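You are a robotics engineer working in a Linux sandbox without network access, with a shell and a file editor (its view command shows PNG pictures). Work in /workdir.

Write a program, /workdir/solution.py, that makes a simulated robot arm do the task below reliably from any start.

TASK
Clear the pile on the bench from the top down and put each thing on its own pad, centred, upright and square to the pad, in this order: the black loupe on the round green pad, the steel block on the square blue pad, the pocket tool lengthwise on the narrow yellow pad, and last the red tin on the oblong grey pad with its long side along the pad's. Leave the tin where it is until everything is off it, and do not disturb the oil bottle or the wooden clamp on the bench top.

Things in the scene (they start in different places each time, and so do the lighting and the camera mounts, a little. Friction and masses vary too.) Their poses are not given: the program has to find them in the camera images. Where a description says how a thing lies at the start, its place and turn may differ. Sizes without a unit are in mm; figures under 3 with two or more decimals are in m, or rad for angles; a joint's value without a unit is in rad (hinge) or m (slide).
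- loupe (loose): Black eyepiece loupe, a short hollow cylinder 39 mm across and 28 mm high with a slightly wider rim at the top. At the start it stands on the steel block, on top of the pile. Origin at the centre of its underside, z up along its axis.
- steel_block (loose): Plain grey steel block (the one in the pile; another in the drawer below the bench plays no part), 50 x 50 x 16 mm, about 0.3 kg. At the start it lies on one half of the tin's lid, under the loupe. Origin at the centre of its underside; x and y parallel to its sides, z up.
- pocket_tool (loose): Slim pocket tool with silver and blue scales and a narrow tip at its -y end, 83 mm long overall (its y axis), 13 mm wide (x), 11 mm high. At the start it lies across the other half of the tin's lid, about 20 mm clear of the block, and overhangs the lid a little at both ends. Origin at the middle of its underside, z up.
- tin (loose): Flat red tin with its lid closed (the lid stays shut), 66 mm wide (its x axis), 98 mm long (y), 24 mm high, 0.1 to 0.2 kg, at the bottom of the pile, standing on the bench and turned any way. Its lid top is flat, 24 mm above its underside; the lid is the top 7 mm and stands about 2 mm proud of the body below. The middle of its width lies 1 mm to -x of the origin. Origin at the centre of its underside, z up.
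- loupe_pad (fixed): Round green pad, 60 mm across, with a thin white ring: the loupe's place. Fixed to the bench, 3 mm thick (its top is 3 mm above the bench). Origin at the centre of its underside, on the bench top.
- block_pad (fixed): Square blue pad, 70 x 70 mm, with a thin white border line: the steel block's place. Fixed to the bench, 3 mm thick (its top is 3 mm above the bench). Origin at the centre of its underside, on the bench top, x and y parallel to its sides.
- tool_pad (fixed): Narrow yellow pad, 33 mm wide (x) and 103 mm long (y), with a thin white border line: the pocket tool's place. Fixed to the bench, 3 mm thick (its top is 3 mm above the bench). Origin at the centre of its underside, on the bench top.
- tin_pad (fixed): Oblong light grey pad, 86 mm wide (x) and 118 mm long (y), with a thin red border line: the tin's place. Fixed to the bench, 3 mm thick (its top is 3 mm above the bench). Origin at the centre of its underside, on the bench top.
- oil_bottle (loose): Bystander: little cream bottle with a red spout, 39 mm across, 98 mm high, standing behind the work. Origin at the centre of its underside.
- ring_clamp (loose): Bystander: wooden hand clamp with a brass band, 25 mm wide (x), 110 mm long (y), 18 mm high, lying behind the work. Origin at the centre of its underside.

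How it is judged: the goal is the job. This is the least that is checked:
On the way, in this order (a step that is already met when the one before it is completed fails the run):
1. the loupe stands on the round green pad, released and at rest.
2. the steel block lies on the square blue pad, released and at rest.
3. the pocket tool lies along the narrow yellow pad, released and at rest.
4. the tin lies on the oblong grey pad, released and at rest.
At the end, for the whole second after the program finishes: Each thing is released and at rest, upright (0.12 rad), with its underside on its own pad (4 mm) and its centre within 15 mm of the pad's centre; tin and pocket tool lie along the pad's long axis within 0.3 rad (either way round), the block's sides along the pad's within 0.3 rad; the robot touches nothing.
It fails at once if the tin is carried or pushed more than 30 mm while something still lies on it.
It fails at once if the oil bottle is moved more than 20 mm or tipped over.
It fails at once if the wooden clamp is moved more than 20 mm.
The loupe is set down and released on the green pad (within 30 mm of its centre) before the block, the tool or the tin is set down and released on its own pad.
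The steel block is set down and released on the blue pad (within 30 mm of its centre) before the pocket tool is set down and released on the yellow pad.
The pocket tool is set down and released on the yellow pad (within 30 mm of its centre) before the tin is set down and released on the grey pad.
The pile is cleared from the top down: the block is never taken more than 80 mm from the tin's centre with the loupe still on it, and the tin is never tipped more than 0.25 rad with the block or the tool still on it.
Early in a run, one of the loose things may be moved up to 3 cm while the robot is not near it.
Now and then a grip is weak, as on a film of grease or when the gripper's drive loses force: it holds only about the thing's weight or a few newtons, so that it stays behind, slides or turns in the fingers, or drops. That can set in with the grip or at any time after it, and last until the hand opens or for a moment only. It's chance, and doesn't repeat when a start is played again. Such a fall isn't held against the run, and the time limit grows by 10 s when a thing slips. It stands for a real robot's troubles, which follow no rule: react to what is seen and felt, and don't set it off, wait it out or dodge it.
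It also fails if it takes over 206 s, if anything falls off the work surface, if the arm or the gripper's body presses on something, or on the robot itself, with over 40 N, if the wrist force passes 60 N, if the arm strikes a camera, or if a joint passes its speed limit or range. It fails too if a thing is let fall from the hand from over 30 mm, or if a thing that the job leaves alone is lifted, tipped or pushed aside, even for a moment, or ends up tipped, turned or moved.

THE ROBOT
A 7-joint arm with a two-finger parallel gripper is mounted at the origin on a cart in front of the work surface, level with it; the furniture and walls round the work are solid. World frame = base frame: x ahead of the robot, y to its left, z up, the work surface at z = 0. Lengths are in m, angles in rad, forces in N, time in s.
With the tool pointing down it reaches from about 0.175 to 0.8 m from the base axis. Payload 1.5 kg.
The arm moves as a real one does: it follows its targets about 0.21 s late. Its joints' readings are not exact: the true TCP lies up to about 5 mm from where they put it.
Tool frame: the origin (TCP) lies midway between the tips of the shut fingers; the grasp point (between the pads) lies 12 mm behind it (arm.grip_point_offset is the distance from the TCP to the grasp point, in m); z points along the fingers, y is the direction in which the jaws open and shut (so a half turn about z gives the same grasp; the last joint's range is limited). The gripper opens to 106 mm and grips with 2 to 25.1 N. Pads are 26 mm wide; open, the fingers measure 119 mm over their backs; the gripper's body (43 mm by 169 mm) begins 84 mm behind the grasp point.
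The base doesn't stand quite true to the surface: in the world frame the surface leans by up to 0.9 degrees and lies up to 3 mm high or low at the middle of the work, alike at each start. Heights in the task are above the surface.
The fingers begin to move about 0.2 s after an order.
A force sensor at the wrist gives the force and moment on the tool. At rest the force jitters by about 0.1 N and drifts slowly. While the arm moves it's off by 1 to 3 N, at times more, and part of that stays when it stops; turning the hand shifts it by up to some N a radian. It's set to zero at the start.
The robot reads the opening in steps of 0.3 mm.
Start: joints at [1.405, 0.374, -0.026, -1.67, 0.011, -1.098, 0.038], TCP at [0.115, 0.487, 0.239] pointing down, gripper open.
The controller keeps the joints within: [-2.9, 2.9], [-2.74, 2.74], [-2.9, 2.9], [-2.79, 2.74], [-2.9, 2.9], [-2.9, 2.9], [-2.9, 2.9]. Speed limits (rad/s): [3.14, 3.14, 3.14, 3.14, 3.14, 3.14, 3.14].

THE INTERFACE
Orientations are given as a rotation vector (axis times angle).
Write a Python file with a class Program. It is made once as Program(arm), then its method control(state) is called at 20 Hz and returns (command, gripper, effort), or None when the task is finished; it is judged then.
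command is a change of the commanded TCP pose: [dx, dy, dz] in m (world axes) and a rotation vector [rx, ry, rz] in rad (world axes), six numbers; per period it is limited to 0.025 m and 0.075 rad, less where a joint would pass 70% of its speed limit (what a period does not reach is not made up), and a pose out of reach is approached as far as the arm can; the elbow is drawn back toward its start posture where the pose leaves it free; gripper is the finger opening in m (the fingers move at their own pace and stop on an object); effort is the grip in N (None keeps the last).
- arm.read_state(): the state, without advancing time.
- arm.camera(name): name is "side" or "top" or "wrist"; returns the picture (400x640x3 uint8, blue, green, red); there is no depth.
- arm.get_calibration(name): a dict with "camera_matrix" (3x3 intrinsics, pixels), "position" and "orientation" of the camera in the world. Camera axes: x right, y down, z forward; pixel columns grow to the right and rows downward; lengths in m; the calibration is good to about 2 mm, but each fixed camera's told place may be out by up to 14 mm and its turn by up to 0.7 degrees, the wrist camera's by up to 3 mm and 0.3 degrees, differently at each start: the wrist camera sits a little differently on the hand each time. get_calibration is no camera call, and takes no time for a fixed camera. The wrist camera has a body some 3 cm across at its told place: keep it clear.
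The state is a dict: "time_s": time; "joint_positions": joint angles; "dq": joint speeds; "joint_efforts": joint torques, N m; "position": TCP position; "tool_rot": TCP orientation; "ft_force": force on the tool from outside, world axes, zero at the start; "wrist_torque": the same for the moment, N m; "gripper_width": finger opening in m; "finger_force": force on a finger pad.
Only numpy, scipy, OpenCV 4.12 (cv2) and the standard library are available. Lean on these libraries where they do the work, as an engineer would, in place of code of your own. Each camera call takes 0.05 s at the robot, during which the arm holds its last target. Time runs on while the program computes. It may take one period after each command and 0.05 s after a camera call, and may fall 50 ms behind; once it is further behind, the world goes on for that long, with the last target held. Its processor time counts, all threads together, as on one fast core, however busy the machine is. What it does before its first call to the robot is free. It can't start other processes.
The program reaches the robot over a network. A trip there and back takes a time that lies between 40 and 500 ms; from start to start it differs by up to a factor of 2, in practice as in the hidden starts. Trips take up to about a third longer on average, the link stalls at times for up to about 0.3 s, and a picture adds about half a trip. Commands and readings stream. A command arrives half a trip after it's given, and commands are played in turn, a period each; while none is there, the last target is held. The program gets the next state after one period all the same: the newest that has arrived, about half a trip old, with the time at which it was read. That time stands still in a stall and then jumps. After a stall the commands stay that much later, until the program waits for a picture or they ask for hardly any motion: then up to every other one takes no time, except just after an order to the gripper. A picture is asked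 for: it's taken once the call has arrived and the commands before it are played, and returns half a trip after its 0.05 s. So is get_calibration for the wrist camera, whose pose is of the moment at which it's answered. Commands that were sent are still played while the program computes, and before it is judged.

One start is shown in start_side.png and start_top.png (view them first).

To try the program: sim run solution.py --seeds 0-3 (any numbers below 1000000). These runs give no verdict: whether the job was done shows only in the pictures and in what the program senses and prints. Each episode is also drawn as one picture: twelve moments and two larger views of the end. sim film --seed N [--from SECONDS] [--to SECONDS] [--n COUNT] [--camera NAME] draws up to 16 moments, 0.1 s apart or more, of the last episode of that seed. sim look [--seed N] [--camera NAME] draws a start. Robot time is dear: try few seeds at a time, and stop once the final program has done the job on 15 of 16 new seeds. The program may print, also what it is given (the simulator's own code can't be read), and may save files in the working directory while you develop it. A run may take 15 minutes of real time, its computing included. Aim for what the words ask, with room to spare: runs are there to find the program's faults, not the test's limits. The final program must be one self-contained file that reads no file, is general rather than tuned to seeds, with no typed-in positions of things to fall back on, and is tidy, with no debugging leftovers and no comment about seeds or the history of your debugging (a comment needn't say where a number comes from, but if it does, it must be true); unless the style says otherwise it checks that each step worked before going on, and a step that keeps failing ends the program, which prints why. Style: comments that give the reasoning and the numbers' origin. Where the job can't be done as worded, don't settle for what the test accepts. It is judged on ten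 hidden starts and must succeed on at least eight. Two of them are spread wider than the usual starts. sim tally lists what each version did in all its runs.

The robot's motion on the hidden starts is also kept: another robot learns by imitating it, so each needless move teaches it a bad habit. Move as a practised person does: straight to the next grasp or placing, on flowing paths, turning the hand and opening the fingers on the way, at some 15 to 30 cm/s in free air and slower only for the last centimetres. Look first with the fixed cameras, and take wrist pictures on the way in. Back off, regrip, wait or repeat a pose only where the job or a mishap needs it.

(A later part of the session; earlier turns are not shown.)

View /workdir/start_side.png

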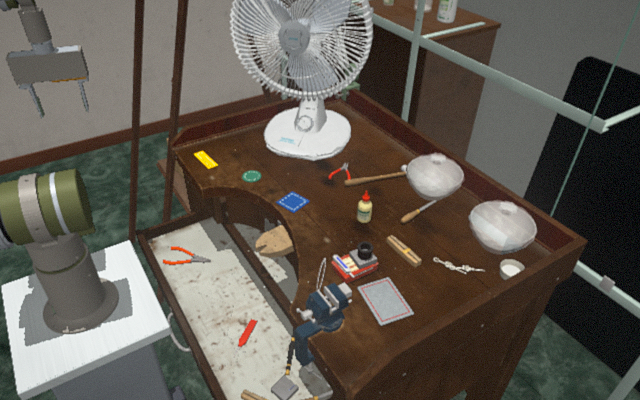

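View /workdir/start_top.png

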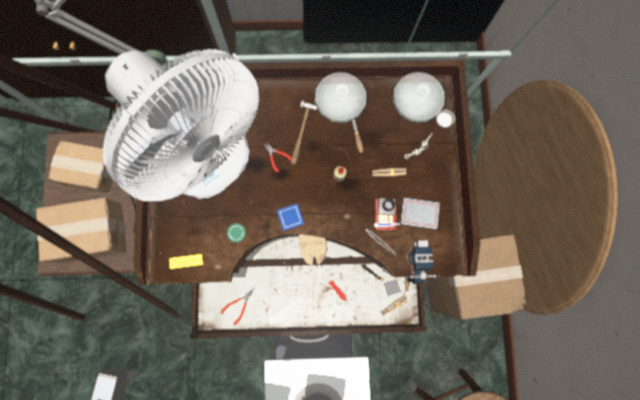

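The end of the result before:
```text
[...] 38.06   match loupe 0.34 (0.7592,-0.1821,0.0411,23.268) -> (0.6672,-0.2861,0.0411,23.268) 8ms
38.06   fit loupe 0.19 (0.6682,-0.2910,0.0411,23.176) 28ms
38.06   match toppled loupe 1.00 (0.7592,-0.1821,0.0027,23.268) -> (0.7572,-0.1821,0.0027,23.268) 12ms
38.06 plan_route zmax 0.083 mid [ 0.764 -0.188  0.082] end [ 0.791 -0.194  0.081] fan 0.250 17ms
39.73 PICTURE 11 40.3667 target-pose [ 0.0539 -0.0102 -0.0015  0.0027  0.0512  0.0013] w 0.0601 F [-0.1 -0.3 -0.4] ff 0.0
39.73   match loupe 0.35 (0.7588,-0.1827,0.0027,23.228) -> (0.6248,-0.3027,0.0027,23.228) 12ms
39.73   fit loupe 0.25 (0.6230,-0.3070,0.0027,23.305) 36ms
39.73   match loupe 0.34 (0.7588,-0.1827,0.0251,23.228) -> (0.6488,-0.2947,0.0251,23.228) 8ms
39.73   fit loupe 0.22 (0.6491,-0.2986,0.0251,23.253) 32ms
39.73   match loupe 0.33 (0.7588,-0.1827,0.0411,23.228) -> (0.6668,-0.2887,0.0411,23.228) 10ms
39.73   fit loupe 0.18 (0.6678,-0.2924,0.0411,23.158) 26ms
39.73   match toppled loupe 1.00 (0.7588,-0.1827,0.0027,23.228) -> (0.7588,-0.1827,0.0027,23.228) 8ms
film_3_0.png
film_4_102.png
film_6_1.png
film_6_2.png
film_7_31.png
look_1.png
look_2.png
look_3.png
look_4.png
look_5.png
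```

View /workdir/m_4192.png

View /workdir/m_4190.png

View /workdir/m_4189.png

View /workdir/m_4191.png

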